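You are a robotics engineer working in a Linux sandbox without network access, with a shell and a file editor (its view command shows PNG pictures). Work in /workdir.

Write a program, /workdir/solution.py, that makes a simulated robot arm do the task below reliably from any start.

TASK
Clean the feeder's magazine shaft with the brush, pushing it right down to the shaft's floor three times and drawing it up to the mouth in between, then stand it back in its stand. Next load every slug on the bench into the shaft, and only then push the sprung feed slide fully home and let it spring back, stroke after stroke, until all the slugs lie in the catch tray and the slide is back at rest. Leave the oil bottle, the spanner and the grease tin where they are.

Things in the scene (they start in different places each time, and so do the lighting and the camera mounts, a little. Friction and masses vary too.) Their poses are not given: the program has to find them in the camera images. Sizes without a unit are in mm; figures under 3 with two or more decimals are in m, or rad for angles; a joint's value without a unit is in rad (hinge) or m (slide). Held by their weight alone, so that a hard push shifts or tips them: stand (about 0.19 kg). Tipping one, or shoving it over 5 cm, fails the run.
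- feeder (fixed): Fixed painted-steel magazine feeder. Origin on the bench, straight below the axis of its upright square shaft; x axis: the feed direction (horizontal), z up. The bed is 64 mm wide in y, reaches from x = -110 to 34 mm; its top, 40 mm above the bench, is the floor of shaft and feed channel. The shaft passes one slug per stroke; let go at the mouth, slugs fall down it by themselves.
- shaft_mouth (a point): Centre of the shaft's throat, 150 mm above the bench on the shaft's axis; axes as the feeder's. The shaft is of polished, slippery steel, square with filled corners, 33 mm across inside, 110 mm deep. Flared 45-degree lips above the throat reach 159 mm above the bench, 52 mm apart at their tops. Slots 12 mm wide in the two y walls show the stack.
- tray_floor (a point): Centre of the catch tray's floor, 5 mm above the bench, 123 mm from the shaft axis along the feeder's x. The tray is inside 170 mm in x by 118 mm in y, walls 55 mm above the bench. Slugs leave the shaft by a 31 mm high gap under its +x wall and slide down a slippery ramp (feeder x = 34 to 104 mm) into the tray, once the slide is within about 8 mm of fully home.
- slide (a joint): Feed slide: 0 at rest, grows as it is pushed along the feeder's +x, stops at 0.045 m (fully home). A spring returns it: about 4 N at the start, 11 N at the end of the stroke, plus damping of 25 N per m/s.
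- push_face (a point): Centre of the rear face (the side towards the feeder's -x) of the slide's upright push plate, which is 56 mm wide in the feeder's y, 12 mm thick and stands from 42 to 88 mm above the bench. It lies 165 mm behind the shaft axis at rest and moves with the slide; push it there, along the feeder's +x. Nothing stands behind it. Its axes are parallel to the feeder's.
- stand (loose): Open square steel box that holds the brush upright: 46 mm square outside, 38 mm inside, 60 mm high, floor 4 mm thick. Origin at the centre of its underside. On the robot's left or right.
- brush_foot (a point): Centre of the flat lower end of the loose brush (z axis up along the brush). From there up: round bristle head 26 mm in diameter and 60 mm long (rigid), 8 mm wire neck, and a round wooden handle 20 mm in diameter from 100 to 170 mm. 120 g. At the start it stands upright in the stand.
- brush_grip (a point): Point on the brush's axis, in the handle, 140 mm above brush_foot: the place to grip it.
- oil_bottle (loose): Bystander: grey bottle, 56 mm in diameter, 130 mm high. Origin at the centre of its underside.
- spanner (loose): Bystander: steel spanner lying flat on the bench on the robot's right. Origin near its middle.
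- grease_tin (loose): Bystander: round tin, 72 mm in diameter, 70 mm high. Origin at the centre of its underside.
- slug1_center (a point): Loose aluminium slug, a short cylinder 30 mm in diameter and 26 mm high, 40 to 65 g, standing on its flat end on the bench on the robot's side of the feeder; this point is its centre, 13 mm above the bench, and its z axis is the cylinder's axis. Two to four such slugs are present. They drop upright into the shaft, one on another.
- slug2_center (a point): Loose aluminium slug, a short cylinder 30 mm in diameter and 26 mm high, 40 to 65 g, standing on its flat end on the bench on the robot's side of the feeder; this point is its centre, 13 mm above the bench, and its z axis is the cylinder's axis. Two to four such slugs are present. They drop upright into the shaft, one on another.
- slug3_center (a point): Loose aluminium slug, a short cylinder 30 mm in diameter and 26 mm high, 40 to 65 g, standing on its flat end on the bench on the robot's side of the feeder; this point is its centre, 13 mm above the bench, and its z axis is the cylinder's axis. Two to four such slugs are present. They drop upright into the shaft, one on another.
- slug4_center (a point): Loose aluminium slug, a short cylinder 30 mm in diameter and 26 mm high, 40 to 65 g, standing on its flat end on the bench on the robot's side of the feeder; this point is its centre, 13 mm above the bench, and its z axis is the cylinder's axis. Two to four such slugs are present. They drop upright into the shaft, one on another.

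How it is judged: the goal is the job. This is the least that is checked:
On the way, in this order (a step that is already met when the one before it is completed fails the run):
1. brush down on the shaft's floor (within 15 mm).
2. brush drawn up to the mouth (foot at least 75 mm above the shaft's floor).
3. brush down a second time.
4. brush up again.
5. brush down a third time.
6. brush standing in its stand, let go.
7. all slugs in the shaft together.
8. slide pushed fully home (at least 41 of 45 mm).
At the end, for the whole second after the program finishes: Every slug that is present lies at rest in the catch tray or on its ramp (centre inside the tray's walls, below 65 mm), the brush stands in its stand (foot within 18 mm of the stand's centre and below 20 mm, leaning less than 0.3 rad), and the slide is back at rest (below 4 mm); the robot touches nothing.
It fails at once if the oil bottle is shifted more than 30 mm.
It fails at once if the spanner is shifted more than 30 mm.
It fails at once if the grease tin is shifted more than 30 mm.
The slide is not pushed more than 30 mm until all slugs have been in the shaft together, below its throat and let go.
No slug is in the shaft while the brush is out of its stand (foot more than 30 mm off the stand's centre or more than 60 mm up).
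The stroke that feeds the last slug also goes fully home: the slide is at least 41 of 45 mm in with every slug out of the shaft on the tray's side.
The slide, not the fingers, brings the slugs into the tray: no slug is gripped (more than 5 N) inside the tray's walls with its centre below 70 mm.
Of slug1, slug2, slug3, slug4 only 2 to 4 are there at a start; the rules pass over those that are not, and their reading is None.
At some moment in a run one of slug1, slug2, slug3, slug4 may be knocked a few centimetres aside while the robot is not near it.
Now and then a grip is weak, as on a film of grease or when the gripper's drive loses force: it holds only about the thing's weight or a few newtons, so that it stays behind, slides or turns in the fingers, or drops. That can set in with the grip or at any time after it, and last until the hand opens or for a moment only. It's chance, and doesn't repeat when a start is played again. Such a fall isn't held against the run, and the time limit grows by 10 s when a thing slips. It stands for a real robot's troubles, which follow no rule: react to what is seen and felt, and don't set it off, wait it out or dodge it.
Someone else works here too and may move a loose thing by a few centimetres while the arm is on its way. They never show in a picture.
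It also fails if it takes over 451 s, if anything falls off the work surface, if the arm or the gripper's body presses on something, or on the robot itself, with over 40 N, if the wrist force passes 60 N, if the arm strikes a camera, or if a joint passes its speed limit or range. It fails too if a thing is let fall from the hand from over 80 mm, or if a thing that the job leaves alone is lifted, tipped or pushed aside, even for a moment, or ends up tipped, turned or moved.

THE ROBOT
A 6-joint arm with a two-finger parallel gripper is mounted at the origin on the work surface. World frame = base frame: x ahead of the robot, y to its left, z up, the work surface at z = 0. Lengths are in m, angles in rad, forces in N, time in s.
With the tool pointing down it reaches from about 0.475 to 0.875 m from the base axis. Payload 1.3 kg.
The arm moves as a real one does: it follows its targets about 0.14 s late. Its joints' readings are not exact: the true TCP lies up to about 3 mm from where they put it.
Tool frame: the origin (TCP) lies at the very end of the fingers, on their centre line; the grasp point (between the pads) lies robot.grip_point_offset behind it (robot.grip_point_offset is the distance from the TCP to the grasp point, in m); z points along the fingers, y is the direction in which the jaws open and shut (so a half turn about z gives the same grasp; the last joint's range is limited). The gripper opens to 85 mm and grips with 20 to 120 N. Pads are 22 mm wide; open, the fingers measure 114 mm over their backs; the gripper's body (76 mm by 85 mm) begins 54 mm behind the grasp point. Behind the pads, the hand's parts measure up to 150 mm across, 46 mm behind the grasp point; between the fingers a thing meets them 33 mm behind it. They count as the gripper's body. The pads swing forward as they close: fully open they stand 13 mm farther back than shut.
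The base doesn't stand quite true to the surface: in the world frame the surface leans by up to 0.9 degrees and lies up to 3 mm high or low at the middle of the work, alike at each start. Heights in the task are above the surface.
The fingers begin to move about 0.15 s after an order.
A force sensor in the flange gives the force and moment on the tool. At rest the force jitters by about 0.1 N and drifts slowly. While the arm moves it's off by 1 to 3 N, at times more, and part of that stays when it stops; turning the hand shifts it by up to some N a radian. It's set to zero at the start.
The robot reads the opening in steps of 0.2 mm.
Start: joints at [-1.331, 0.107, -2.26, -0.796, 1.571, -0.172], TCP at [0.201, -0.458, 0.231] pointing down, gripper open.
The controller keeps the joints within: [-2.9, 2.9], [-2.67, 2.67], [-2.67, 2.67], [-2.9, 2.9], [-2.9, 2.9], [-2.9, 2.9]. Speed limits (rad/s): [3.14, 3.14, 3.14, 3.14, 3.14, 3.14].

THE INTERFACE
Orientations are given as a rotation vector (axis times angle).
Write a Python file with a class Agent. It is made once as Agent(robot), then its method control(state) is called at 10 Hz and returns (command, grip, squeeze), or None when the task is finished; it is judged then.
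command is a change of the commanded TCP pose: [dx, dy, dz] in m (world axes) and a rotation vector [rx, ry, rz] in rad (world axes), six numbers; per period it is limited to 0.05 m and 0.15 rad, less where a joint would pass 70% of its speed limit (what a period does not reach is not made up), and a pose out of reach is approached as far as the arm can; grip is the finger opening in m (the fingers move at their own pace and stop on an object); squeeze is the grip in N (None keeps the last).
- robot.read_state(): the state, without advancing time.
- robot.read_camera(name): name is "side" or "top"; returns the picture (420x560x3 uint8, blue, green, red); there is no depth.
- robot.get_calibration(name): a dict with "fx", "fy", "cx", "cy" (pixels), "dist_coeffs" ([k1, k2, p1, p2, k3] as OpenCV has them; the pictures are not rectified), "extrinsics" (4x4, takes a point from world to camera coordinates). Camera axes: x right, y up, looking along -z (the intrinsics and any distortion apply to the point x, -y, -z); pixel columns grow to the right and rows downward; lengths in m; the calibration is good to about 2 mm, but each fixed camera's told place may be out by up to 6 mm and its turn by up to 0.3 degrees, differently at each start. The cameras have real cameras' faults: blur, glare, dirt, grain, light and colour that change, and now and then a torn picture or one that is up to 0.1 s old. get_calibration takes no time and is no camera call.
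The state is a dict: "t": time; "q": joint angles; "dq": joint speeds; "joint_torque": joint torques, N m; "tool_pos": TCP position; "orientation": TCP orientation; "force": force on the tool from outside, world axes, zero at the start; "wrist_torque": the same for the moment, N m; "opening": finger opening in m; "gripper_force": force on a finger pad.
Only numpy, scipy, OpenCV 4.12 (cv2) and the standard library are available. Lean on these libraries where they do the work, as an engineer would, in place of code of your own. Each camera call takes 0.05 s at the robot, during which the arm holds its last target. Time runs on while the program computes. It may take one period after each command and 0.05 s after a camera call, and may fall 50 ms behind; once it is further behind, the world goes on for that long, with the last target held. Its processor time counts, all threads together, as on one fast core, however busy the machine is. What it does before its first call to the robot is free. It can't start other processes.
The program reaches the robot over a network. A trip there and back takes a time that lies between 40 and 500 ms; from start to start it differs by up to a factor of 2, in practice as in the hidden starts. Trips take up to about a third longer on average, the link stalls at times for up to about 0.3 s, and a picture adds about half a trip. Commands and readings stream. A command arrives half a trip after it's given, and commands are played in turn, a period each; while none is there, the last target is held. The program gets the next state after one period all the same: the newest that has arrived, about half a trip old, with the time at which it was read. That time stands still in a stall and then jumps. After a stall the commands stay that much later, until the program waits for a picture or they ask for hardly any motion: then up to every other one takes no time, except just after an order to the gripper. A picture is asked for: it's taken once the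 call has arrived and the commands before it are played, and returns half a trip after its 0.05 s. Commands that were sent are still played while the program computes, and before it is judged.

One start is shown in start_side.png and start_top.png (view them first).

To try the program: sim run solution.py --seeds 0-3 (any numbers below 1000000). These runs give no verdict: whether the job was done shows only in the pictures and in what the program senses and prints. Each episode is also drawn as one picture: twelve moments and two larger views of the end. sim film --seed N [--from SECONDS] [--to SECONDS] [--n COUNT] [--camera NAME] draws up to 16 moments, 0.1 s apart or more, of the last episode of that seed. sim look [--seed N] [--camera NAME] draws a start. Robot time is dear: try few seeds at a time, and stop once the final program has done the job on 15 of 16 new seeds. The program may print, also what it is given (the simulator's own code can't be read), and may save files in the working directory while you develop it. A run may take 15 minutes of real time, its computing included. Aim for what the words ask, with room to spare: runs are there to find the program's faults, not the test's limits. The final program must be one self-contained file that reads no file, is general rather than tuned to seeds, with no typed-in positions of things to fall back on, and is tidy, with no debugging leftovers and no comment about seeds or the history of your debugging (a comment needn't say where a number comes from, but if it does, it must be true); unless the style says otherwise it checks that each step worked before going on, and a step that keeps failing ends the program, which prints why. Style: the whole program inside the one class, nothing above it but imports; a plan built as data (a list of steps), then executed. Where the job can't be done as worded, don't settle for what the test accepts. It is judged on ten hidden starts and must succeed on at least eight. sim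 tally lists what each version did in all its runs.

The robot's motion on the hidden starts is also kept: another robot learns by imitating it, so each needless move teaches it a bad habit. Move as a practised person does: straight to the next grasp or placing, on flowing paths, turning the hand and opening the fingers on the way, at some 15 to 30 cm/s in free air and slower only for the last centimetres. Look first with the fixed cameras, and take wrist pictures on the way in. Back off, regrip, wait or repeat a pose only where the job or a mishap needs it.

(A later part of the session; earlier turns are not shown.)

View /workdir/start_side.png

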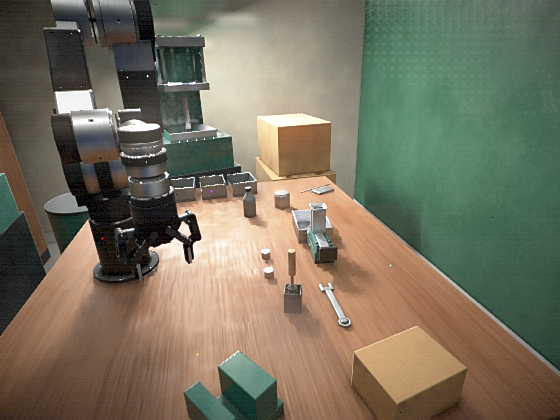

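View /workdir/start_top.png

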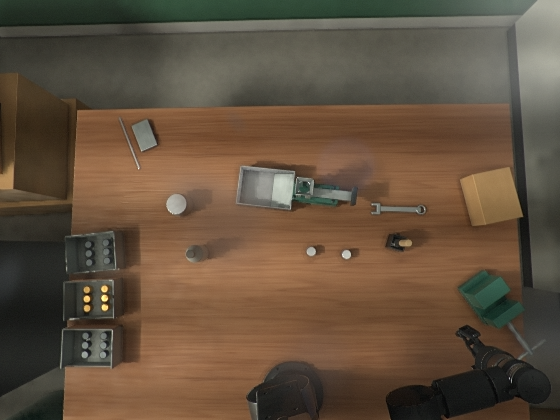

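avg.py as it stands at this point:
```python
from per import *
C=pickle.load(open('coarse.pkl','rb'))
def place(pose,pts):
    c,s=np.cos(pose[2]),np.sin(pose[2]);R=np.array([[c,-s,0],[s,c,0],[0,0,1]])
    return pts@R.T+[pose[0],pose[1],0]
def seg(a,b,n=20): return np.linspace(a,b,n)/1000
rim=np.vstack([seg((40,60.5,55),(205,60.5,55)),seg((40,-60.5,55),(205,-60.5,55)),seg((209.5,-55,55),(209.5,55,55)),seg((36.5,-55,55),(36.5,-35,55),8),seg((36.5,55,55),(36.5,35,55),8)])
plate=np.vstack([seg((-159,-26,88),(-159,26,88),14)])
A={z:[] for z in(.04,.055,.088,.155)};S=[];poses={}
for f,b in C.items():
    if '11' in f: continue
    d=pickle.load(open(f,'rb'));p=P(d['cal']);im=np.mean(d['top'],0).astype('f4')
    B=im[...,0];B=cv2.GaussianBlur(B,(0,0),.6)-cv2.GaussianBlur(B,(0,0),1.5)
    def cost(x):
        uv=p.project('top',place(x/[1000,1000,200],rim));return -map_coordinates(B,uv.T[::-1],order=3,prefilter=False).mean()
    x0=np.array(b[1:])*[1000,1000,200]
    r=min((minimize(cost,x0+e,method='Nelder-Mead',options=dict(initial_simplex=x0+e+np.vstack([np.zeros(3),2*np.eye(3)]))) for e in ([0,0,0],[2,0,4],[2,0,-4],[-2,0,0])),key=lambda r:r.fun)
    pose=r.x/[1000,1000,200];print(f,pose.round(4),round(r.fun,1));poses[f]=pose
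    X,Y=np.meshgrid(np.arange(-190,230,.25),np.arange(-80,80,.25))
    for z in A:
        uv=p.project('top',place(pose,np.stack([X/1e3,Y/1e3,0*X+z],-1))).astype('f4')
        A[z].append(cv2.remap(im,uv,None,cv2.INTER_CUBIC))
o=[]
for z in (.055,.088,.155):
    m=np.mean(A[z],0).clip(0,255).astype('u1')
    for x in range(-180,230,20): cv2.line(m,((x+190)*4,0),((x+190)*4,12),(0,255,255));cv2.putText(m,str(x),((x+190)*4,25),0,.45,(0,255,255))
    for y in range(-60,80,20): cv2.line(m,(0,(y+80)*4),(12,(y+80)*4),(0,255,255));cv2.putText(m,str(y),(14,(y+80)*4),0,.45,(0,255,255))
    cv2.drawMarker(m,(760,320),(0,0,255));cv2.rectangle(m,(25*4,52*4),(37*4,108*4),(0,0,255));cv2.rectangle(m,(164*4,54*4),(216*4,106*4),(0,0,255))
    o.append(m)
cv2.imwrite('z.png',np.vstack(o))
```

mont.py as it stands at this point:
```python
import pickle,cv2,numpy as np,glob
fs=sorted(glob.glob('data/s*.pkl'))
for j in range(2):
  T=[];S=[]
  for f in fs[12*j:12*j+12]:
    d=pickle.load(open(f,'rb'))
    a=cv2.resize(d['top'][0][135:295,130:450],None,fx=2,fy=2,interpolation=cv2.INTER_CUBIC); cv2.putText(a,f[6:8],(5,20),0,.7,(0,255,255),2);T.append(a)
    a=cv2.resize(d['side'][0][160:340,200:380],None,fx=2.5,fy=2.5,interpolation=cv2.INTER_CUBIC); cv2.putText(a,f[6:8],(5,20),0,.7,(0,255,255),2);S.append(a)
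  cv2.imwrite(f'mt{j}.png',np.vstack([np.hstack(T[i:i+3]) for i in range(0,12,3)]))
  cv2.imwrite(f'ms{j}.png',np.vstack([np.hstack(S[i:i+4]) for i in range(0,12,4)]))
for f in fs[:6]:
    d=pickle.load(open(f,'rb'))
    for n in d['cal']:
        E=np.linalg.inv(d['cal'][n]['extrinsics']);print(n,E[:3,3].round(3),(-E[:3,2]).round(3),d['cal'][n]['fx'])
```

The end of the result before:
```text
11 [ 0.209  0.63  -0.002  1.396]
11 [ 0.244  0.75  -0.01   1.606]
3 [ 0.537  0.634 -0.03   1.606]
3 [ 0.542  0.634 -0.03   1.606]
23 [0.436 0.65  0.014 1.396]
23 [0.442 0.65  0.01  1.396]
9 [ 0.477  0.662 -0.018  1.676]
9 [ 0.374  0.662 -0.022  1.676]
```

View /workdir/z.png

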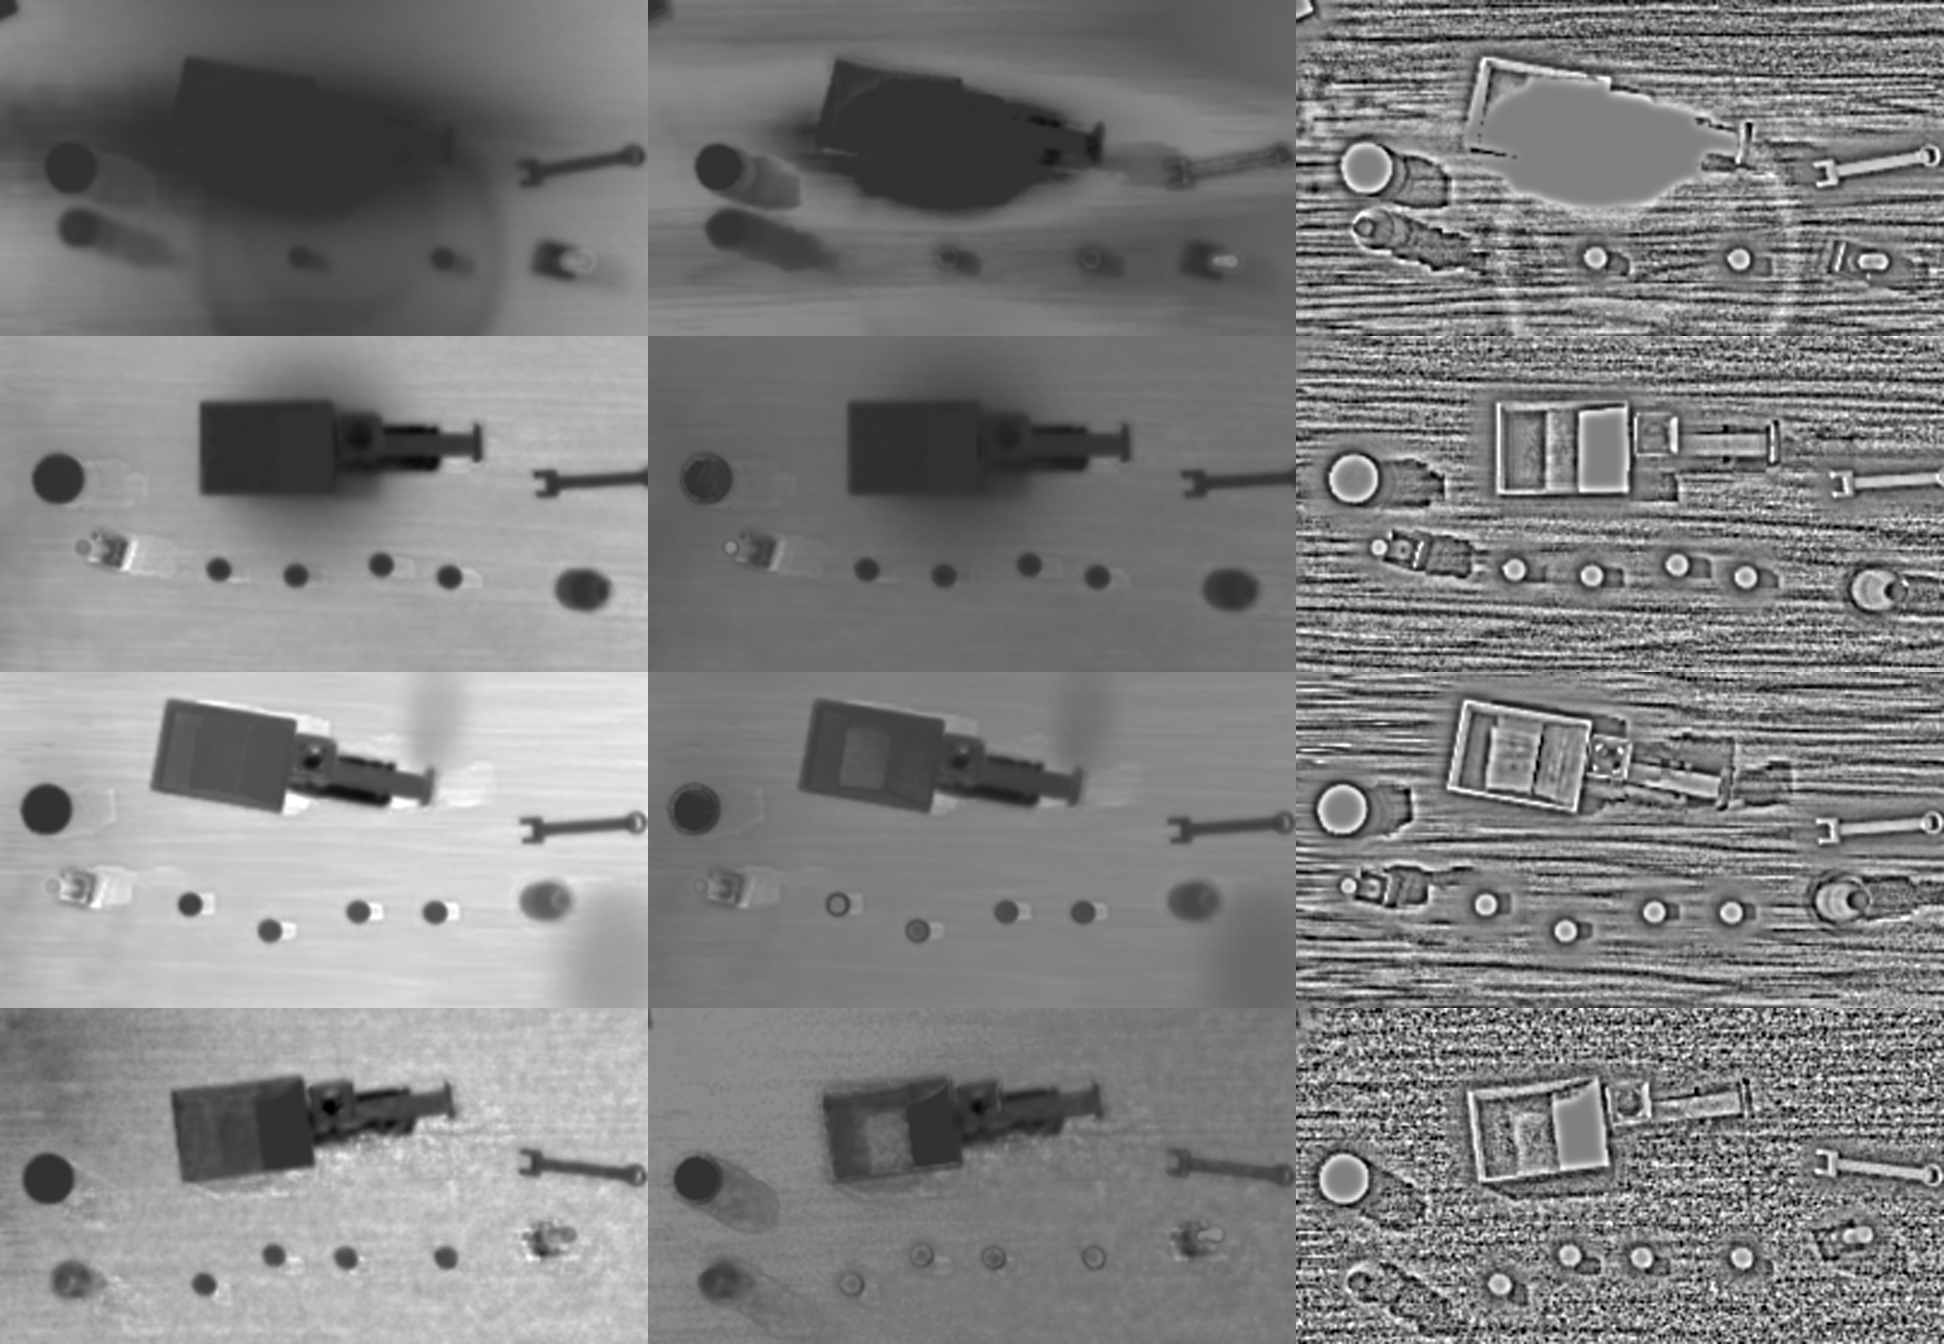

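```bash
cd /workdir; cat > vis.py <<'E'
import cv2
import numpy as np
from scipy.ndimage import map_coordinates, maximum_filter
from scipy.optimize import least_squares, minimize
from scipy.spatial.transform import Rotation


class Agent:
    BENCH_HEIGHT = 0.011
    BENCH_LEAN = (-0.0055, 0.0140, 0.0)
    def __init__(self, cal):
        self.lean = Rotation.from_rotvec(self.BENCH_LEAN)
        self.origin = np.array([0, 0, self.BENCH_HEIGHT])
        self.lens = cal
        self.told={}
        for name, c in cal.items():
            flip = np.diag([1., -1, -1]) @ c["extrinsics"][:3]
            self.told[name] = flip[:, :3] @ self.lean.as_matrix(), flip[:, :3] @ self.origin + flip[:, 3]
        self.error = {name: np.zeros(6) for name in cal}

    def camera(self, name, error=None):
        error = self.error[name] if error is None else error
        turn, shift = self.told[name]
        fix = cv2.Rodrigues(error[3:])[0]
        c = self.lens[name]
        matrix = np.array([[c["fx"], 0, c["cx"]], [0, c["fy"], c["cy"]], [0, 0, 1]])
        return fix @ turn, fix @ shift + error[:3], matrix, np.asarray(c["dist_coeffs"], float)

    def project(self, name, points, error=None):
        turn, shift, matrix, dist = self.camera(name, error)
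        points = np.asarray(points, float)
        pixels = cv2.projectPoints(points.reshape(-1, 3), cv2.Rodrigues(turn)[0], shift, matrix, dist)[0]
        return pixels.reshape(points.shape[:-1] + (2,))

    def unproject(self, name, pixel, height):
        turn, shift, matrix, dist = self.camera(name)
        ray = turn.T @ np.append(cv2.undistortPoints(np.reshape(pixel, (1, 1, 2)).astype(float), matrix, dist), 1)
        eye = -turn.T @ shift
        return (eye + ray * (height - eye[2]) / ray[2])[:2]

    CORNER=np.array([0.25,-0.55]); SIZE=np.array([0.76,1.1])
    def plan_view(self, layer, height, step):
        coarse=8
        count=np.round(self.SIZE/step/coarse).astype(int)
        x,y=np.meshgrid(*[self.CORNER[i]+step*(coarse*np.arange(count[i])+(coarse-1)/2) for i in (0,1)],indexing="ij")
        pixels=self.project("top",np.dstack([x,y,np.full_like(x,height)])).astype(np.float32)
        return cv2.remap(layer,cv2.resize(pixels,None,fx=coarse,fy=coarse),None,cv2.INTER_LINEAR,borderMode=cv2.BORDER_REPLICATE)

    @staticmethod
    def layers(picture):
        blue, green, red = cv2.split(cv2.GaussianBlur(picture.astype(np.float32), (0, 0), 0.6))
        return {"blue": blue, "light": np.log(red + green + 40), "warmth": (red - blue) / (red + blue + 20)}

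    @staticmethod
    def sample(layer, pixels):
        return map_coordinates(layer, [pixels[..., 1], pixels[..., 0]], order=1, mode="nearest")

    @staticmethod
    def place(pose, points):
        c, s = np.cos(pose[2]), np.sin(pose[2])
        return np.asarray(points, float) @ np.array([[c, s, 0], [-s, c, 0], [0, 0, 1]]) + [pose[0], pose[1], 0]

    @staticmethod
    def circle(centre, radius, height, count=24):
        angle = np.arange(count) * 2 * np.pi / count
        return np.c_[centre[0] + radius * np.cos(angle), centre[1] + radius * np.sin(angle), np.full(count, height)]

    def outline(self, name, points, count=48):
        hull = cv2.convexHull(self.project(name, points).astype(np.float32))[:, 0].astype(float)
        edges = np.roll(hull, -1, 0) - hull
        length = np.linalg.norm(edges, axis=1)
        ends = np.cumsum(length)
        along = (np.arange(count) + 0.5) * ends[-1] / count
        k = np.searchsorted(ends, along)
        tangent = edges[k] / length[k, None]
        return hull[k] + tangent * (along - ends[k] + length[k])[:, None], tangent[:, ::-1] * [1, -1]

    def contrast(self, layer, pixels, normals):
        return self.sample(layer, pixels + normals) - self.sample(layer, pixels - normals)

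    def match(self, layer, pixels, normals, reach):
        """Shift of an outline at which the layer rises most steeply outwards, and that rise."""
        shift = np.zeros(2)
        for span, step in ((reach, 1.0), (0.75, 0.25), (0.16, 0.08)):
            axis = np.arange(-span, span + step / 2, step)
            shifts = shift + np.dstack(np.meshgrid(axis, axis)).reshape(-1, 2)
            rise = self.contrast(layer, pixels + shifts[:, None], normals)
            score = (np.sign(rise) * np.sqrt(np.abs(rise))).mean(1)
            shift = shifts[score.argmax()]
        return shift, score.max() * abs(score.max())

    @staticmethod
    def peaks(score, size, count):
        cells = np.argwhere(score == maximum_filter(score, size))
        return cells[np.argsort(-score[tuple(cells.T)])[:count]]

    def find_feeder(self, view):
        step, half = 0.004, 58
        warmth = self.plan_view(view["warmth"], 0.06, step)
        slope = np.dstack(np.gradient(warmth))
        slope -= cv2.GaussianBlur(slope, (0, 0), 3)
        power = (slope ** 2).sum(2)
        slope /= np.sqrt(power + cv2.GaussianBlur(power, (0, 0), 5) + 0.002 ** 2)[..., None]
        grey = cv2.blur(warmth, (9, 9)) < 0.6 * np.median(warmth)
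        side = np.array([(211, 62, 0), (35, 62, 0), (35, 32, 0), (-110, 32, 0), (-110, 16, 0), (-153, 16, 0), (-153, 28, 0), (-165, 28, 0)]) / 1000
        shape = np.vstack([side, side[::-1] * [1, -1, 1]])
        best = (-1, None)
        for yaw in np.radians(np.arange(0, 360, 4)):
            mask = np.zeros((2 * half + 1,) * 2, np.uint8)
            corners = self.place((0, 0, yaw), shape)[:, 1::-1] / step + half
            cv2.fillPoly(mask, [np.int32(corners * 16)], 255, cv2.LINE_AA, 4)
            edges = -np.dstack(np.gradient(cv2.GaussianBlur(mask.astype(np.float32), (0, 0), 0.8)))
            score = cv2.matchTemplate(slope, edges, cv2.TM_CCORR) / np.linalg.norm(edges, axis=2).sum()
            _, top, _, cell = cv2.minMaxLoc(score * grey[half:-half, half:-half])
            if top > best[0]:
                best = top, np.append(self.CORNER + step * (np.array(cell[::-1]) + half), yaw)
        return best

    def fit_feeder(self, view, pose):
        def line(a, b, count): return np.linspace(a, b, count) / 1000
        rim = np.vstack([line((40, 60.5, 55), (205, 60.5, 55), 30), line((40, -60.5, 55), (205, -60.5, 55), 30),
                         line((209.5, -55, 55), (209.5, 55, 55), 24), line((36.5, 55, 55), (36.5, 35, 55), 6), line((36.5, -55, 55), (36.5, -35, 55), 6)])
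        bar = np.vstack([line((-145, s*15, 64), (-40, s*15, 64), 14) for s in (1,-1)]); bar_out=np.repeat([[0,.003,0],[0,-.003,0]],14,0)
        plate = np.vstack([line((-165, -24, 88), (-165, 24, 88), 10),line((-163,-28,88),(-155,-28,88),4),line((-163,28,80),(-155,28,80),4)])
        plate_out=np.repeat([[-.003,0,0],[0,-.003,0],[0,.003,0]],[10,4,4],0)
        def even(layer,floor):
            detail=layer-cv2.GaussianBlur(layer,(0,0),1.6)
            return detail/np.sqrt(cv2.GaussianBlur(detail**2,(0,0),5)+floor**2)
        ridge=even(view["blue"],1); light=even(view["light"],.004)
        points=np.vstack([rim,bar+bar_out,bar-bar_out,plate+plate_out,plate-plate_out])
        cuts=np.cumsum([len(rim),len(bar),len(bar),len(plate)])
        scale=np.array([1,1,5])/1000
        def cost(x):
            a,b,c,d,e=np.split(self.project("top",self.place(pose+x*scale,points)),cuts)
            return -(self.sample(ridge,a).sum()+.5*(self.sample(ridge,c)-self.sample(ridge,b)).sum()+.5*(self.sample(light,d)-self.sample(light,e)).sum())/len(rim)
        grid=np.array(np.meshgrid([-3,0,3],[-3,0,3],[-6,-3,0,3,6])).reshape(3,-1).T
        start=min(grid,key=cost)
        fit=minimize(cost,start,method="Nelder-Mead",options={"initial_simplex":start+np.vstack([np.zeros(3),1.5*np.eye(3)]),"xatol":.05,"fatol":1e-3})
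        return pose+fit.x*scale,-fit.fun

    def box(self,pose,lo,hi):
        return self.place(pose,np.array(np.meshgrid(*zip(lo,hi))).reshape(3,-1).T)

    def fit_stand(self, view, near, reach):
        best=(-1,)
        for yaw in np.radians(np.arange(0,90,7.5)):
            pixels,normals=self.outline("top",self.box((*near,yaw),(-.023,-.023,0),(.023,.023,.06)))
            shift,rise=self.match(view["light"],pixels,normals,reach)
            if rise>best[0]: best=rise,self.unproject("top",self.project("top",(*near,.03))+shift,.03),yaw
        return best

    def fit_disc(self,layer,near,radius,height,reach):
        pixels,normals=self.outline("top",self.circle(near,radius,height),32)
        shift,rise=self.match(layer,pixels,normals,reach)
        return rise,self.unproject("top",self.project("top",(*near,height))+shift,height)

    def spots(self,layer,height,inner,outer,step=.003):
        plan=self.plan_view(layer,height,step)
        n=int(outer/step)+1
        r=np.hypot(*np.mgrid[-n:n+1,-n:n+1])*step
        disc,ring=r<inner,(r>inner+.004)&(r<outer)
        return cv2.filter2D(plan,-1,disc/disc.sum()-ring/ring.sum())

    def find_brush(self,view):
        dark=-self.spots(view["light"],.03,.026,.042); tip=self.spots(view["light"],.17,.009,.02)
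        out=[]
        for cell in self.peaks(np.minimum(dark,2*cv2.dilate(tip,np.ones((3,3)))),15,3):
            near=self.CORNER+.003*cell
            a,stand,yaw=self.fit_stand(view,near,3)
            b,top=self.fit_disc(-view["light"],stand,.01,.174,3)
            out.append((a,b,stand,top,yaw))
        return out

    def find_slugs(self,view):
        out=[]
        for cell in self.peaks(self.spots(view["blue"],.026,.013,.025),9,30):
            rise,c=self.fit_disc(-view["blue"],self.CORNER+.003*cell,.015,.026,1)
            inside=self.project("top",np.vstack([self.circle(c,r,.026,12) for r in (.003,.009)])); outside=self.project("top",self.circle(c,.023,.026))
            bi,bo=self.sample(view["blue"],inside),self.sample(view["blue"],outside)
            wi,wo=self.sample(view["warmth"],inside),self.sample(view["warmth"],outside)
            out.append((c,rise,np.percentile(bi,15)-np.percentile(bo,75),np.median(bi)-np.median(bo),np.median(wi),np.median(wo),np.percentile(wo,25)))
        return out
E
cat > t1.py <<'E'
from vis import *
import pickle,glob,time
np.set_printoptions(precision=1,suppress=True,linewidth=200)
for f in sorted(glob.glob('data/s*.pkl')):
    d=pickle.load(open(f,'rb'));a=Agent(d['cal']);r=[]
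    for im in d['top']:
        t=time.time();v=a.layers(im);s,p=a.find_feeder(v);t1=time.time();p,q=a.fit_feeder(v,p);t2=time.time();b=a.find_brush(v);t3=time.time();S=a.find_slugs(v);t4=time.time();r.append(p)
    print(f[6:8],'%.2f %.2f'%(s,q),p*1e3,(r[1]-r[0])*1e3,np.diff([t,t1,t2,t3,t4])*1e3)
    print('   B',' | '.join('%.2f %.2f %s %s'%(x[0],x[1],x[2]*1e3,(x[3]-x[2])*1e3) for x in b))
    print('   S',' | '.join('%s %.0f %.0f %.0f w%.2f/%.2f'%((x[0]*1e3).astype(int),*x[1:6]) for x in S if x[2]>0.25*x[3] and x[3]>8))
E
python3 t1.py
```

```text
00 0.52 2.24 [ 653.3  -21.8 1385.5] [-0.  -0.1 -0. ] [283.8  14.9  32.6  32.2]
   B 0.30 0.42 [477.7 355.6] [-1.6  3.5] | 0.16 0.41 [427.  538.8] [ 5.4 -3.9] | 0.10 0.08 [598.2 319.3] [-11.4  -4.1]
   S [ 458 -170] 136 159 166 w0.02/0.36 | [464 174] 124 147 155 w0.02/0.32 | [439 -46] 118 134 140 w0.02/0.33 | [452  77] 108 119 128 w0.02/0.32 | [ 579 -293] 43 41 79 w0.01/0.27 | [ 633 -162] 34 54 79 w-0.01/0.07 | [478 411] 25 44 71 w0.21/0.32 | [ 596 -411] 21 33 77 w0.02/0.27 | [751 168] 13 25 65 w0.03/0.30 | [666  24] 13 6 10 w0.00/0.00
01 0.53 2.54 [ 639.5   52.5 1740.8] [-0.  0. -0.] [283.8  17.4  36.   36.4]
   B 0.31 0.59 [468.  308.8] [ 1.2 -1.5] | 0.16 0.05 [673.7  62.6] [-9.7 -7.5] | 0.16 0.05 [673.7  62.6] [-9.7 -7.5]
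   S [467 173] 121 133 151 w0.01/0.30 | [436 -47] 101 119 129 w0.01/0.31 | [ 442 -167] 95 105 111 w0.01/0.31 | [473 346] 38 82 100 w0.21/0.30 | [671 -85] 40 45 93 w-0.01/0.09 | [ 469 -329] 29 35 65 w-0.00/0.07 | [654  13] 22 18 52 w-0.01/-0.03 | [678 204] 19 18 66 w0.01/0.01 | [ 596 -420] 18 26 51 w0.01/0.26 | [ 599 -386] 15 21 60 w0.03/0.30
02 0.50 1.83 [ 643.4  -18.9 1413.2] [-0.   0.1 -0.1] [306.7  16.3  35.9  33.8]
   B 0.49 0.42 [462.5 338. ] [-0.3  2.7] | 0.21 0.14 [594.5 327.8] [3.6 6.5] | 0.16 0.74 [346.9 543.1] [4.2 0.7]
   S [ 464 -169] 78 84 90 w0.07/0.42 | [439 154] 77 88 93 w0.07/0.42 | [476  54] 64 71 79 w0.07/0.41 | [463 384] 23 42 58 w0.28/0.38 | [ 586 -294] 25 33 47 w0.09/0.38 | [ 629 -151] 21 24 42 w0.06/0.27 | [ 604 -411] 16 20 54 w0.10/0.39 | [738 175] 12 18 36 w0.10/0.38 | [637 199] 7 13 45 w0.13/0.28 | [ 592 -347] 12 14 47 w0.10/0.41
03 0.53 2.02 [ 634.3  -29.2 1600.4] [ 0.  -0.   0.7] [277.6  16.8  34.1  32.5]
   B 0.48 0.45 [485.2 301.5] [-0.1  3.2] | 0.15 0.12 [584.  321.1] [-7.8 -2.4] | 0.13 0.32 [411.6 556.9] [-6.7  6.1]
   S [ 459 -160] 108 122 130 w0.01/0.29 | [474 -66] 104 118 123 w0.01/0.26 | [456  51] 98 102 120 w0.00/0.25 | [462 156] 91 104 112 w0.01/0.28 | [487 346] 33 44 77 w0.17/0.26 | [ 592 -305] 36 37 59 w0.01/0.24 | [ 600 -424] 14 30 53 w0.03/0.25 | [ 643 -161] 17 25 35 w0.01/0.13 | [ 600 -398] 10 16 54 w0.04/0.29
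04 0.47 1.78 [ 655.4    4.2 1407.4] [-0.   0.1 -0.1] [285.6  16.6  36.9  34.4]
   B 0.43 0.30 [492.3 332.9] [0.9 3.2] | 0.14 0.12 [584.2 321.4] [-11.6  -4.5] | 0.24 0.15 [412.1 536.9] [-5.7  9.1]
   S [ 469 -173] 99 111 116 w0.07/0.38 | [450  58] 95 103 111 w0.07/0.37 | [ 602 -287] 30 43 59 w0.05/0.33 | [694 -16] 19 19 56 w0.08/0.20 | [ 638 -126] 19 23 44 w0.05/0.21 | [646 221] 12 22 53 w0.10/0.33 | [747 170] 15 18 58 w0.10/0.12 | [669 217] 10 18 55 w0.10/0.11 | [749 197] 11 12 35 w0.10/0.35
05 0.54 2.28 [ 652.4   30.9 1478.5] [ 0. -0. -0.] [290.9  16.4  36.4  35.6]
   B 0.27 0.35 [ 443.8 -335.2] [0.  2.4] | 0.17 0.18 [617.7  43.5] [ 8.5 -5.4] | 0.04 0.18 [453.7 558.4] [-8.6 -2. ]
   S [468  44] 106 121 126 w-0.04/0.23 | [441 -38] 100 118 127 w-0.04/0.23 | [ 443 -377] 41 61 76 w0.17/0.23 | [ 592 -280] 39 61 87 w-0.03/0.18 | [ 578 -398] 29 43 109 w-0.02/0.17 | [ 644 -109] 34 46 64 w-0.05/0.03 | [ 586 -333] 20 30 114 w-0.02/0.22 | [465 373] 23 25 49 w-0.02/0.11 | [576 227] 10 6 14 w0.19/0.19
06 0.50 2.44 [ 644.1  -16.3 1526.1] [ 0.3 -0.1  1.3] [300.7  17.7  40.8  39.3]
   B 0.49 0.44 [ 498.2 -322. ] [1.4 1.9] | 0.21 0.22 [650.8  -4.9] [11.3 -3.2] | 0.13 0.05 [611.  313.8] [4.2 1.6]
   S [ 437 -151] 114 128 133 w0.07/0.40 | [447 167] 108 122 128 w0.06/0.38 | [452  38] 99 113 122 w0.07/0.40 | [ 502 -360] 43 57 91 w0.28/0.46 | [ 644 -157] 35 59 89 w0.07/0.17 | [ 582 -276] 30 41 75 w0.08/0.35 | [680 -37] 26 41 76 w0.07/0.15 | [ 598 -394] 24 37 67 w0.09/0.36 | [647 -78] 23 26 50 w0.07/0.00 | [458 316] 17 8 30 w0.10/0.31
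07 0.49 2.29 [ 649.1   39.4 1467.3] [-0.  -0.  -0.1] [295.9  17.6  39.2  36.7]
   B 0.52 0.39 [487.9 324.1] [-0.6  2.2] | 0.14 0.14 [569.9 304.7] [-11.4  -1.9] | 0.28 0.06 [694.   45.3] [3.9 3.5]
   S [454 163] 119 131 140 w0.05/0.35 | [454  52] 107 125 130 w0.06/0.36 | [ 467 -160] 108 123 128 w0.06/0.37 | [438 -51] 103 114 118 w0.06/0.36 | [496 372] 25 31 67 w0.24/0.34 | [625 257] 19 33 68 w0.09/0.31 | [ 642 -102] 25 37 61 w0.07/0.15 | [690  23] 20 18 54 w0.09/0.13 | [ 577 -297] 20 21 47 w0.09/0.32 | [690 249] 14 26 68 w0.07/0.08 | [669 251] 14 23 65 w0.07/0.08 | [730 240] 20 16 43 w0.07/0.34
08 0.51 1.88 [ 638.6   45.1 1677.2] [-0.2 -0.  -1. ] [300.   17.1  38.2  36.7]
   B 0.46 0.52 [ 490.4 -340.1] [-1.5  1. ] | 0.11 0.12 [578.  323.3] [2.  7.3] | 0.10 0.04 [433.8 557.3] [5.1 7.7]
   S [ 454 -164] 119 139 147 w0.03/0.35 | [435 -64] 108 123 128 w0.04/0.35 | [449 165] 102 111 118 w0.03/0.34 | [436  46] 96 106 111 w0.04/0.34 | [554 385] 30 9 36 w0.03/0.06 | [ 492 -384] 35 48 76 w0.27/0.39 | [680  33] 24 25 47 w0.02/0.08 | [ 578 -299] 32 39 64 w0.03/0.30 | [657 -95] 24 35 57 w0.02/0.16 | [672 258] 13 27 64 w0.03/0.32 | [ 592 -419] 17 24 64 w0.04/0.32
09 0.46 1.97 [ 662.2  -18.5 1669.6] [-0.2 -0.1 -1.9] [287.1  18.7  36.4  36.9]
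   B 0.45 0.33 [ 488.7 -301.1] [0.1 2.4] | 0.18 0.31 [628.8 -12.4] [8.  0.2] | 0.09 0.11 [335.3 560.4] [-9.4  3.4]
   S [ 468 -169] 108 127 135 w0.04/0.34 | [472 -32] 106 115 122 w0.05/0.34 | [441 162] 101 116 125 w0.03/0.32 | [478  66] 101 112 119 w0.04/0.33 | [ 497 -337] 48 73 96 w0.16/0.34 | [ 682 -162] 46 43 88 w0.05/0.13 | [ 594 -304] 34 42 89 w0.07/0.26 | [ 577 -424] 32 27 97 w0.06/0.30 | [ 586 -374] 19 29 92 w0.08/0.33 | [702 193] 21 28 62 w0.06/0.24 | [470 342] 20 13 42 w0.08/0.23 | [365 524] 19 21 44 w0.31/0.34 | [ 334 -546] 10 6 22 w-0.12/0.26
10 0.42 1.97 [ 658.3  -26.7 1434.5] [-0.   0.  -0.3] [298.7  18.7  38.5  34.9]
   B 0.46 0.29 [465.5 357. ] [1.4 4. ] | 0.45 0.29 [465.7 357.1] [1.1 4. ] | 0.46 0.29 [465.6 357. ] [1.4 4. ]
   S [ 463 -175] 120 137 145 w0.04/0.37 | [468 -59] 109 129 138 w0.04/0.37 | [444  49] 105 120 127 w0.04/0.36 | [ 643 -167] 32 52 68 w0.02/0.15 | [685 -52] 21 18 72 w0.01/0.04 | [ 583 -304] 27 28 56 w0.04/0.32 | [466 411] 15 25 42 w0.26/0.33 | [829 508] 14 5 17 w0.02/0.02 | [ 580 -362] 11 17 52 w0.07/0.37 | [748 168] 9 14 44 w0.07/0.34
11 0.19 0.49 [ 564.  -174.5 3003.8] [ -62.3 -175.  1616.2] [290.9  20.2  34.7  34.8]
   B 0.11 0.00 [483.1 562.5] [-6.1  4.5] | 0.13 0.24 [ 442.5 -302.9] [-0.7 -2.2] | 0.07 0.06 [325.3 561.1] [-10.1 -11.6]
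   S [ 442 -341] 32 58 72 w0.12/0.15 | [ 446 -153] 40 37 51 w0.00/0.06 | [ 566 -287] 26 26 54 w0.02/0.09 | [ 582 -406] 21 15 55 w0.04/0.17 | [357 524] 18 14 46 w0.19/0.19 | [449  44] 13 10 20 w0.00/0.03
12 0.47 2.33 [ 635.9   48.4 1442.4] [-0. -0. -0.] [280.9  15.8  34.8  31.7]
   B 0.37 0.32 [490.3 355.1] [ 3.6 -0.1] | 0.27 0.31 [599.3  61.7] [11.5 -3.5] | 0.13 0.22 [426.7 563.6] [ 6.  -6.2]
   S [471  65] 116 134 140 w0.07/0.40 | [439 181] 109 125 133 w0.07/0.39 | [ 470 -168] 113 127 133 w0.08/0.41 | [471 -32] 108 112 140 w0.08/0.46 | [ 607 -307] 41 57 96 w0.08/0.37 | [624 -77] 35 26 73 w0.07/0.18 | [ 591 -424] 24 39 100 w0.09/0.37 | [618 265] 20 25 100 w0.09/0.34 | [721 249] 23 34 73 w0.07/0.33 | [696 256] 17 28 102 w0.06/0.09 | [499 403] 21 33 53 w0.28/0.39 | [635 -11] 26 36 55 w0.07/0.02 | [ 597 -392] 19 23 84 w0.11/0.40
13 0.51 2.09 [ 664.8   41.9 1476. ] [ 0.2 -0.1  0.8] [273.2  16.5  36.3  35. ]
   B 0.30 0.30 [503.2 362.9] [0.  3.5] | 0.22 0.19 [630.   53.6] [11.1 -4. ] | 0.06 0.22 [478.  546.4] [11.5 -0.4]
   S [ 443 -146] 87 102 110 w0.06/0.35 | [473 -30] 78 89 96 w0.06/0.35 | [ 599 -279] 29 41 72 w0.06/0.28 | [656 -87] 27 23 49 w0.06/0.16 | [ 581 -398] 17 23 66 w0.08/0.30 | [ 583 -349] 14 18 71 w0.08/0.34 | [ 583 -365] 14 19 73 w0.07/0.34
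14 0.46 2.28 [ 652.3   -7.7 1707.9] [-0.   0.1  0. ] [294.6  18.4  36.8  34.4]
   B 0.43 0.30 [ 475.7 -322. ] [2.1 1. ] | 0.18 0.26 [614.   -4.1] [11.4  2.7] | 0.12 0.06 [329.5 564.4] [-11.2   1.8]
   S [427 187] 82 88 94 w0.01/0.28 | [429  46] 78 84 88 w0.01/0.30 | [467 -47] 74 83 89 w0.01/0.31 | [ 456 -141] 61 67 76 w0.01/0.32 | [ 677 -149] 27 40 64 w0.02/0.12 | [ 580 -280] 28 44 67 w0.03/0.25 | [ 479 -349] 33 19 56 w0.26/0.23 | [ 598 -395] 20 32 67 w0.04/0.25 | [ 589 -368] 16 24 71 w0.04/0.30 | [668 -76] 21 30 48 w0.01/-0.05 | [ 586 -319] 13 23 68 w0.05/0.30 | [868 455] 17 15 25 w0.08/0.12
15 0.50 2.47 [ 650.1   35.6 1393.4] [ 0.  -0.   0.2] [291.4  16.6  38.1  33.6]
   B 0.47 0.26 [ 475.1 -348. ] [1.9 0.4] | 0.21 0.25 [616.7  51.4] [10.  -5.9] | 0.14 0.35 [619.1   7.7] [ 9.  11.4]
   S [465 158] 103 117 121 w0.07/0.35 | [464  52] 104 116 121 w0.07/0.36 | [470 -53] 92 103 109 w0.07/0.37 | [ 439 -160] 82 92 99 w0.07/0.38 | [ 631 -103] 34 57 88 w0.06/0.18 | [646 -25] 35 37 63 w0.06/0.01 | [ 593 -299] 28 46 78 w0.06/0.34 | [ 572 -417] 21 20 79 w0.07/0.34 | [ 583 -360] 14 18 71 w0.09/0.37 | [ 481 -393] 16 27 38 w0.29/0.37
16 0.41 2.56 [ 640.9  -11.  1506. ] [-0.3  0.1 -2.3] [288.9  18.5  38.3  34.8]
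   B 0.43 0.23 [435.4 342.9] [3.4 3.2] | 0.43 0.23 [435.4 342.9] [3.4 3.3] | 0.43 0.23 [435.7 342.8] [3.4 3.3]
   S [451 144] 96 110 114 w0.09/0.43 | [442  61] 87 100 108 w0.09/0.42 | [ 431 -172] 72 76 84 w0.10/0.44 | [ 612 -401] 25 32 84 w0.10/0.41 | [ 637 -154] 24 25 57 w0.08/0.22 | [ 589 -287] 22 37 67 w0.10/0.40 | [ 603 -341] 15 20 69 w0.13/0.43 | [ 486 -365] 18 14 43 w0.10/0.19 | [643 -74] 19 22 34 w0.09/0.02
17 0.52 2.63 [ 648.1  -27.5 1520.2] [-0. -0. -0.] [295.7  15.2  35.6  36.6]
   B 0.19 0.10 [602.5 327.2] [-11.    5.7] | 0.23 0.34 [ 447.7 -329. ] [1.4 1.7] | 0.19 0.42 [420.7 542.3] [ 2.7 -1.8]
   S [462 165] 127 146 155 w0.00/0.28 | [ 451 -177] 117 138 145 w0.00/0.30 | [ 645 -169] 28 38 66 w0.01/0.08 | [ 444 -371] 22 31 57 w0.22/0.24 | [689 -51] 20 13 31 w0.02/0.12 | [ 586 -286] 17 19 52 w0.02/0.26 | [718 175] 13 25 55 w-0.00/0.28 | [293 497] 15 4 15 w0.19/0.20 | [ 587 -331] 14 27 56 w0.04/0.31 | [624  56] 12 4 10 w0.01/0.01 | [ 590 -370] 6 19 52 w0.04/0.31
18 0.49 1.83 [ 641.7   25.1 1406.2] [-0.  -0.  -0.3] [300.4  16.6  36.6  35.1]
   B 0.44 0.27 [ 498.8 -319.5] [1.6 4.8] | 0.20 0.08 [667.3  31.7] [ 3.6 -7.5] | 0.20 0.08 [667.1  31.7] [ 3.9 -7.7]
   S [ 461 -155] 113 133 142 w0.01/0.33 | [459 -39] 111 128 135 w0.01/0.32 | [437  53] 113 127 135 w0.01/0.31 | [455 163] 91 102 116 w0.02/0.30 | [ 603 -274] 42 60 96 w0.03/0.28 | [ 625 -110] 39 45 71 w0.02/0.15 | [ 503 -344] 42 36 82 w0.23/0.28 | [ 591 -391] 27 50 103 w0.05/0.28 | [ 590 -365] 21 29 103 w0.05/0.33 | [706 231] 24 25 77 w0.01/0.03 | [493 323] 24 21 49 w0.08/0.22 | [674 236] 20 26 83 w0.01/0.03 | [632 242] 16 33 63 w0.04/0.22 | [349 518] 21 15 43 w0.33/0.36
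19 0.53 2.24 [ 648.2   47.7 1404.2] [-0. -0. -0.] [306.4  17.7  37.4  35.5]
   B 0.49 0.39 [ 464.6 -311.3] [1.7 1.9] | 0.18 0.76 [346.  542.7] [ 6.6 -2.6] | 0.16 0.14 [582.5 306.6] [-11.2  -0.6]
   S [465 170] 111 126 134 w0.04/0.33 | [460  57] 100 114 120 w0.04/0.36 | [ 456 -153] 96 111 114 w0.04/0.38 | [440 -39] 93 109 115 w0.04/0.37 | [ 464 -347] 25 42 55 w0.30/0.41 | [740 245] 17 18 54 w0.05/0.32 | [635 265] 16 30 59 w0.06/0.28 | [ 596 -289] 21 28 45 w0.08/0.34 | [631 -88] 22 26 44 w0.06/0.20 | [ 616 -407] 12 16 48 w0.09/0.32 | [681  29] 13 13 30 w0.08/0.10
20 0.51 2.14 [ 637.8   -7.  1574.1] [ 0. -0.  0.] [311.9  18.6  36.3  33.9]
   B 0.30 0.32 [ 463.8 -359.5] [-0.7 -1.5] | 0.15 0.06 [334.9 560.8] [-5.4  0.3] | 0.30 0.07 [598.9  -0.2] [11.5  2.4]
   S [432 146] 108 116 132 w0.00/0.27 | [456  49] 106 112 129 w0.00/0.27 | [456 -57] 96 101 118 w0.01/0.26 | [ 428 -176] 95 104 115 w0.00/0.27 | [ 591 -288] 41 43 94 w-0.01/0.22 | [ 463 -394] 41 59 86 w0.23/0.23 | [ 606 -406] 26 38 78 w0.00/0.25 | [696 199] 14 15 37 w0.01/0.26 | [ 643 -150] 18 20 44 w-0.03/0.08
21 0.47 1.84 [ 659.    18.1 1412. ] [ 0.  -0.   0.2] [289.4  17.7  35.1  34.9]
   B 0.46 0.37 [ 484.3 -294. ] [-2.8  1.6] | 0.24 0.14 [588.9 305. ] [-9.4  2.1] | 0.23 0.46 [344.6 550. ] [ 8.5 -2.4]
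   S [443 183] 94 104 109 w0.10/0.38 | [ 443 -140] 93 104 110 w0.10/0.41 | [464 -50] 87 98 105 w0.10/0.40 | [456  72] 78 85 92 w0.10/0.39 | [ 642 -123] 34 49 70 w0.08/0.23 | [ 483 -319] 30 44 57 w0.34/0.33 | [686  -5] 23 19 62 w0.07/0.11 | [ 589 -299] 25 12 39 w0.10/0.38 | [861 525] 12 7 16 w0.08/0.09 | [ 601 -417] 9 7 28 w0.14/0.39 | [647 237] 7 10 32 w0.17/0.37
22 0.48 2.55 [ 638.9  -32.9 1627.3] [-0.  0. -0.] [290.5  16.8  34.6  33.2]
   B 0.36 0.38 [ 466.  -301.7] [-1.9 -1.1] | 0.17 0.17 [276.7 560.2] [-10.9 -11.7] | 0.14 0.07 [336.5 558.2] [6.1 2.9]
   S [435 -73] 121 139 145 w0.03/0.38 | [454 167] 92 99 110 w0.06/0.32 | [ 654 -174] 37 61 92 w0.05/0.14 | [ 466 -341] 34 52 74 w0.24/0.35 | [683 -53] 30 39 54 w0.05/0.18 | [ 587 -417] 20 27 74 w0.06/0.35 | [ 596 -345] 19 27 93 w0.07/0.38 | [ 650 -110] 24 16 64 w0.05/0.01
23 0.43 2.44 [ 650.3   11.8 1418.2] [-0.  -0.  -0.2] [270.   14.7  33.5  32.6]
   B 0.40 0.36 [486.3 323.6] [-2.5  1.6] | 0.25 0.23 [429.7 535.1] [ 0.5 -1.2] | 0.24 0.16 [616.5  26.4] [10.7 -2. ]
   S [465 177] 147 169 175 w0.04/0.38 | [430  66] 119 137 139 w0.08/0.38 | [ 460 -160] 108 122 127 w0.08/0.40 | [459 -54] 106 123 126 w0.08/0.40 | [ 634 -127] 33 45 71 w0.08/0.19 | [ 575 -308] 26 18 55 w0.08/0.37 | [633 225] 13 22 71 w0.10/0.35 | [740 209] 15 24 52 w0.10/0.35 | [687 -10] 20 17 48 w0.09/0.17 | [485 368] 13 13 39 w0.29/0.32
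```

```bash
cd /workdir; python3 - <<'E'
s=open('vis.py').read()
s=s.replace('''"light": np.log(red + green + 40),''','''"shine": -np.log(265 - blue), "light": np.log(red + green + 40),''')
a=s.index('        warmth = self.plan_view(view["warmth"], 0.06');b=s.index('        side = np.array')
s=s[:a]+'''        slope = 0
        for layer, floor in ((view["warmth"], 0.002), (-view["shine"], 0.01)):
            rise = np.dstack(np.gradient(cv2.GaussianBlur(self.plan_view(layer, 0.06, step), (0, 0), 0.7)))
            rise -= cv2.GaussianBlur(rise, (0, 0), 3)
            power = (rise ** 2).sum(2)
            slope = slope + rise / np.sqrt(power + cv2.GaussianBlur(power, (0, 0), 5) + floor ** 2)[..., None]
'''+s[b:]
s=s.replace("best = (-1, None)","best=[]").replace("score * grey[half:-half, half:-half]","score").replace('''            if top > best[0]:
                best = top, np.append(self.CORNER + step * (np.array(cell[::-1]) + half), yaw)
        return best''','''            best.append((top, np.append(self.CORNER + step * (np.array(cell[::-1]) + half), yaw)))
        return sorted(best,key=lambda b:-b[0])[:5]''')
a=s.index('    def find_slugs')
s=s[:a]+'''    def find_slugs(self,view):
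        out=[]
        for cell in self.peaks(self.spots(view["shine"],.026,.013,.025),9,40):
            rise,c=self.fit_disc(-view["shine"],self.CORNER+.003*cell,.015,.026,1)
            rings=self.project("top",[self.circle(c,r,.026) for r in (.002,.008,.023)])
            s=self.sample(view["shine"],rings);w=np.median(self.sample(view["warmth"],rings),1)
            k=s[:2].min(0)-s[2];lev=np.median(k)
            out.append((c,lev,np.percentile(k,12)/lev,rise/lev,w[1]/max(w[2],1e-3)))
        return out
'''
open('vis.py','w').write(s)
E
cat > t1.py <<'E'
from vis import *
import pickle,glob,time
np.set_printoptions(precision=1,suppress=True,linewidth=200)
for f in sorted(glob.glob('data/s*.pkl')):
  d=pickle.load(open(f,'rb'));a=Agent(d['cal']);r=[]
  for im in d['top'][:2 if '11' in f else 1]:
    v=a.layers(im)
    if f[6:8] in('11','03','20'):
      for s,p in a.find_feeder(v):
        p2,q=a.fit_feeder(v,p);print('  F %.2f %.2f'%(s,q),p*1e3,p2*1e3)
    S=a.find_slugs(v)
    print(f[6:8],' | '.join('%s %.2f %.2f %.2f w%.2f'%((x[0]*1e3).astype(int),*x[1:6]) for x in S if x[2]>0.45 and x[3]>.5 and x[1]>.08))
E
python3 t1.py
```

```text
00 [ 458 -170] 1.87 0.94 0.71 w0.05 | [464 174] 1.84 0.94 0.70 w0.07 | [439 -45] 1.50 0.92 0.75 w0.07 | [452  77] 1.39 0.83 0.76 w0.09 | [666  25] 0.13 0.67 1.18 w1.01
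01 [467 173] 1.26 0.95 0.75 w0.03 | [437 -47] 0.97 0.85 0.74 w0.05 | [ 442 -167] 0.80 0.95 0.83 w0.04 | [938  20] 0.09 0.67 0.76 w1.03
02 [439 154] 0.57 0.89 0.76 w0.16 | [ 464 -168] 0.53 0.94 0.84 w0.17 | [476  54] 0.43 0.95 0.84 w0.18
  F 0.75 1.99 [ 634.   -30.  1605.7] [ 634.2  -29.2 1599.6]
  F 0.46 1.47 [ 626.   218.  4747.3] [ 626.4  216.6 4746.5]
  F 0.43 1.99 [ 626.   -30.  1535.9] [ 634.2  -29.2 1599.7]
  F 0.43 1.05 [ 778.   118.  3141.6] [ 779.5  124.3 3172.6]
  F 0.40 1.05 [ 778.   130.  3211.4] [ 779.6  124.8 3176.2]
03 [ 459 -160] 0.96 0.92 0.77 w0.04 | [474 -66] 0.94 0.94 0.81 w0.04 | [456  51] 0.90 0.87 0.79 w0.05 | [462 156] 0.74 0.93 0.79 w0.06 | [ 592 -305] 0.26 0.56 0.82 w0.10
04 [450  58] 0.87 0.96 0.80 w0.21 | [ 469 -173] 0.84 0.97 0.81 w0.20
05 [469  44] 1.40 0.92 0.74 w-0.15 | [441 -38] 1.27 0.95 0.72 w-0.14 | [ 592 -281] 0.63 0.52 0.55 w-0.12 | [922 513] 0.47 0.45 0.61 w0.91 | [465 375] 0.33 0.58 0.50 w-0.03 | [949 251] 0.11 0.51 0.85 w-10.65
06 [447 167] 1.21 0.97 0.77 w0.17 | [ 437 -151] 1.23 0.97 0.75 w0.17 | [452  38] 1.01 0.94 0.77 w0.19
07 [453 163] 1.19 0.95 0.82 w0.16 | [454  52] 1.02 0.96 0.77 w0.18 | [ 467 -160] 0.93 0.96 0.80 w0.17 | [438 -51] 0.86 0.98 0.82 w0.18
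08 [ 454 -164] 1.23 0.89 0.75 w0.10 | [435 -64] 0.93 0.95 0.79 w0.12 | [449 165] 0.84 0.94 0.86 w0.12 | [436  47] 0.75 0.97 0.85 w0.12 | [554 387] 0.44 0.52 0.91 w0.60 | [ 578 -299] 0.29 0.45 0.72 w0.11
09 [441 162] 1.42 0.93 0.74 w0.16 | [ 468 -169] 1.23 0.92 0.77 w0.21 | [478  66] 1.22 0.95 0.75 w0.19 | [472 -32] 1.15 0.86 0.78 w0.20 | [ 593 -305] 0.47 0.49 0.66 w0.24
10 [ 463 -175] 1.32 0.91 0.72 w0.11 | [468 -59] 1.20 0.91 0.72 w0.12 | [444  49] 1.11 0.93 0.77 w0.13 | [829 507] 0.14 0.59 1.03 w0.90 | [ 460 -348] 0.23 0.47 0.51 w0.53
  F 0.41 1.04 [ 630.    -2.  1396.3] [ 626.2    0.5 1387.6]
  F 0.38 1.04 [ 634.    -2.  1466.1] [ 626.3    0.5 1387.7]
  F 0.36 0.78 [ 506.   178.  6073.7] [ 506.9  182.  6063.4]
  F 0.35 0.37 [ 678.   186.  1535.9] [ 679.1  181.4 1552.6]
  F 0.34 0.45 [ 690.  294. 4468.] [ 687.3  298.4 4480.3]
11 [ 446 -152] 1.21 0.92 0.81 w0.14 | [449  44] 1.11 0.84 0.76 w0.12 | [ 567 -287] 1.01 0.60 0.51 w0.15 | [725 166] 0.19 0.58 0.58 w0.90 | [942  -8] 0.24 0.45 0.58 w0.87 | [621 532] 0.23 0.83 0.58 w0.72
  F 0.38 0.49 [ 734.   158.  1605.7] [ 731.2  162.8 1579.3]
  F 0.37 0.45 [ 694.  302. 4468.] [ 690.9  304.1 4479. ]
  F 0.36 0.20 [ 622.  278. 1117.] [ 623.1  275.7 1163. ]
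  F 0.35 0.49 [ 558. -178. 3002.] [ 564.  -174.5 3003.6]
  F 0.34 0.14 [ 630.   278.  1047.2] [ 624.6  270.5 1048. ]
11 [ 446 -152] 1.76 0.84 0.73 w0.00 | [449  44] 1.07 0.59 0.72 w0.00 | [ 567 -287] 0.63 0.55 0.59 w0.23
12 [472  65] 1.10 0.97 0.80 w0.20 | [439 181] 1.09 0.92 0.76 w0.20 | [ 470 -168] 0.97 0.95 0.82 w0.20 | [471 -32] 0.84 0.92 0.80 w0.18 | [ 607 -307] 0.46 0.51 0.58 w0.23 | [ 473 -341] 0.21 0.58 0.55 w0.53
13 [ 443 -146] 0.74 0.89 0.76 w0.18 | [473 -30] 0.60 0.94 0.80 w0.19 | [ 467 -293] 0.11 0.61 0.60 w0.48
14 [428 187] 0.93 0.93 0.79 w0.07 | [429  46] 0.81 0.93 0.81 w0.06 | [467 -47] 0.54 0.98 0.81 w0.05 | [ 456 -141] 0.45 0.96 0.83 w0.07
15 [465 158] 1.01 0.98 0.79 w0.22 | [464  52] 1.00 0.96 0.79 w0.21 | [470 -53] 0.80 0.91 0.78 w0.21 | [ 439 -160] 0.66 0.97 0.80 w0.20 | [484 366] 0.11 0.57 0.60 w0.35 | [848 284] 0.11 0.72 0.57 w0.91
16 [451 144] 0.83 0.96 0.82 w0.23 | [442  61] 0.71 0.96 0.80 w0.25 | [ 431 -172] 0.49 0.92 0.80 w0.24 | [ 487 -367] 0.20 0.56 0.53 w0.62 | [441 394] 0.12 0.83 0.56 w0.83 | [842 277] 0.09 0.63 0.70 w0.90
17 [462 165] 2.21 0.97 0.66 w0.02 | [ 451 -177] 1.50 0.93 0.70 w0.02
18 [437  54] 2.23 0.86 0.65 w0.04 | [459 -39] 2.10 0.91 0.66 w0.05 | [ 461 -154] 2.08 0.89 0.67 w0.05 | [455 163] 1.60 0.87 0.68 w0.11 | [ 603 -274] 0.71 0.53 0.58 w0.12 | [ 503 -344] 0.42 0.54 0.63 w0.81 | [876 453] 0.31 0.60 0.90 w0.72 | [493 326] 0.39 0.60 0.51 w0.40
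19 [465 170] 1.19 0.95 0.75 w0.14 | [460  58] 0.93 0.97 0.76 w0.14 | [440 -39] 0.80 0.95 0.76 w0.13 | [ 456 -153] 0.77 0.98 0.80 w0.13 | [ 597 -290] 0.16 0.45 0.71 w0.26
  F 0.77 2.17 [ 638.    -6.  1605.7] [ 637.8   -7.  1574. ]
  F 0.67 2.17 [ 634.    -6.  1535.9] [ 637.8   -6.9 1574. ]
  F 0.49 0.35 [ 758.    58.  4747.3] [ 756.9   60.8 4767.2]
  F 0.44 1.69 [ 642.   238.  4677.5] [ 637.   239.  4715.3]
  F 0.37 0.30 [526. 282.   0.] [529.6 285.2 -34.4]
20 [456  49] 1.48 0.94 0.76 w0.04 | [432 146] 1.47 0.87 0.73 w0.04 | [456 -57] 1.15 0.96 0.79 w0.03 | [ 428 -176] 0.98 0.97 0.81 w0.04 | [ 463 -395] 0.44 0.71 0.59 w0.97
21 [443 184] 0.82 0.93 0.81 w0.27 | [ 443 -140] 0.74 0.91 0.77 w0.26 | [464 -50] 0.67 0.93 0.78 w0.26 | [456  72] 0.60 0.96 0.80 w0.28 | [ 483 -333] 0.24 0.77 0.54 w0.72 | [863 527] 0.11 0.53 0.77 w0.91
22 [435 -73] 0.81 0.97 0.83 w0.12 | [454 167] 0.71 0.89 0.80 w0.20
23 [465 177] 1.84 0.98 0.74 w0.11 | [430  66] 1.11 0.99 0.79 w0.21 | [ 460 -160] 0.87 0.98 0.80 w0.21 | [459 -54] 0.88 0.99 0.79 w0.21 | [674 164] 0.10 0.52 1.34 w0.91 | [ 468 -309] 0.15 0.53 0.54 w0.65
```

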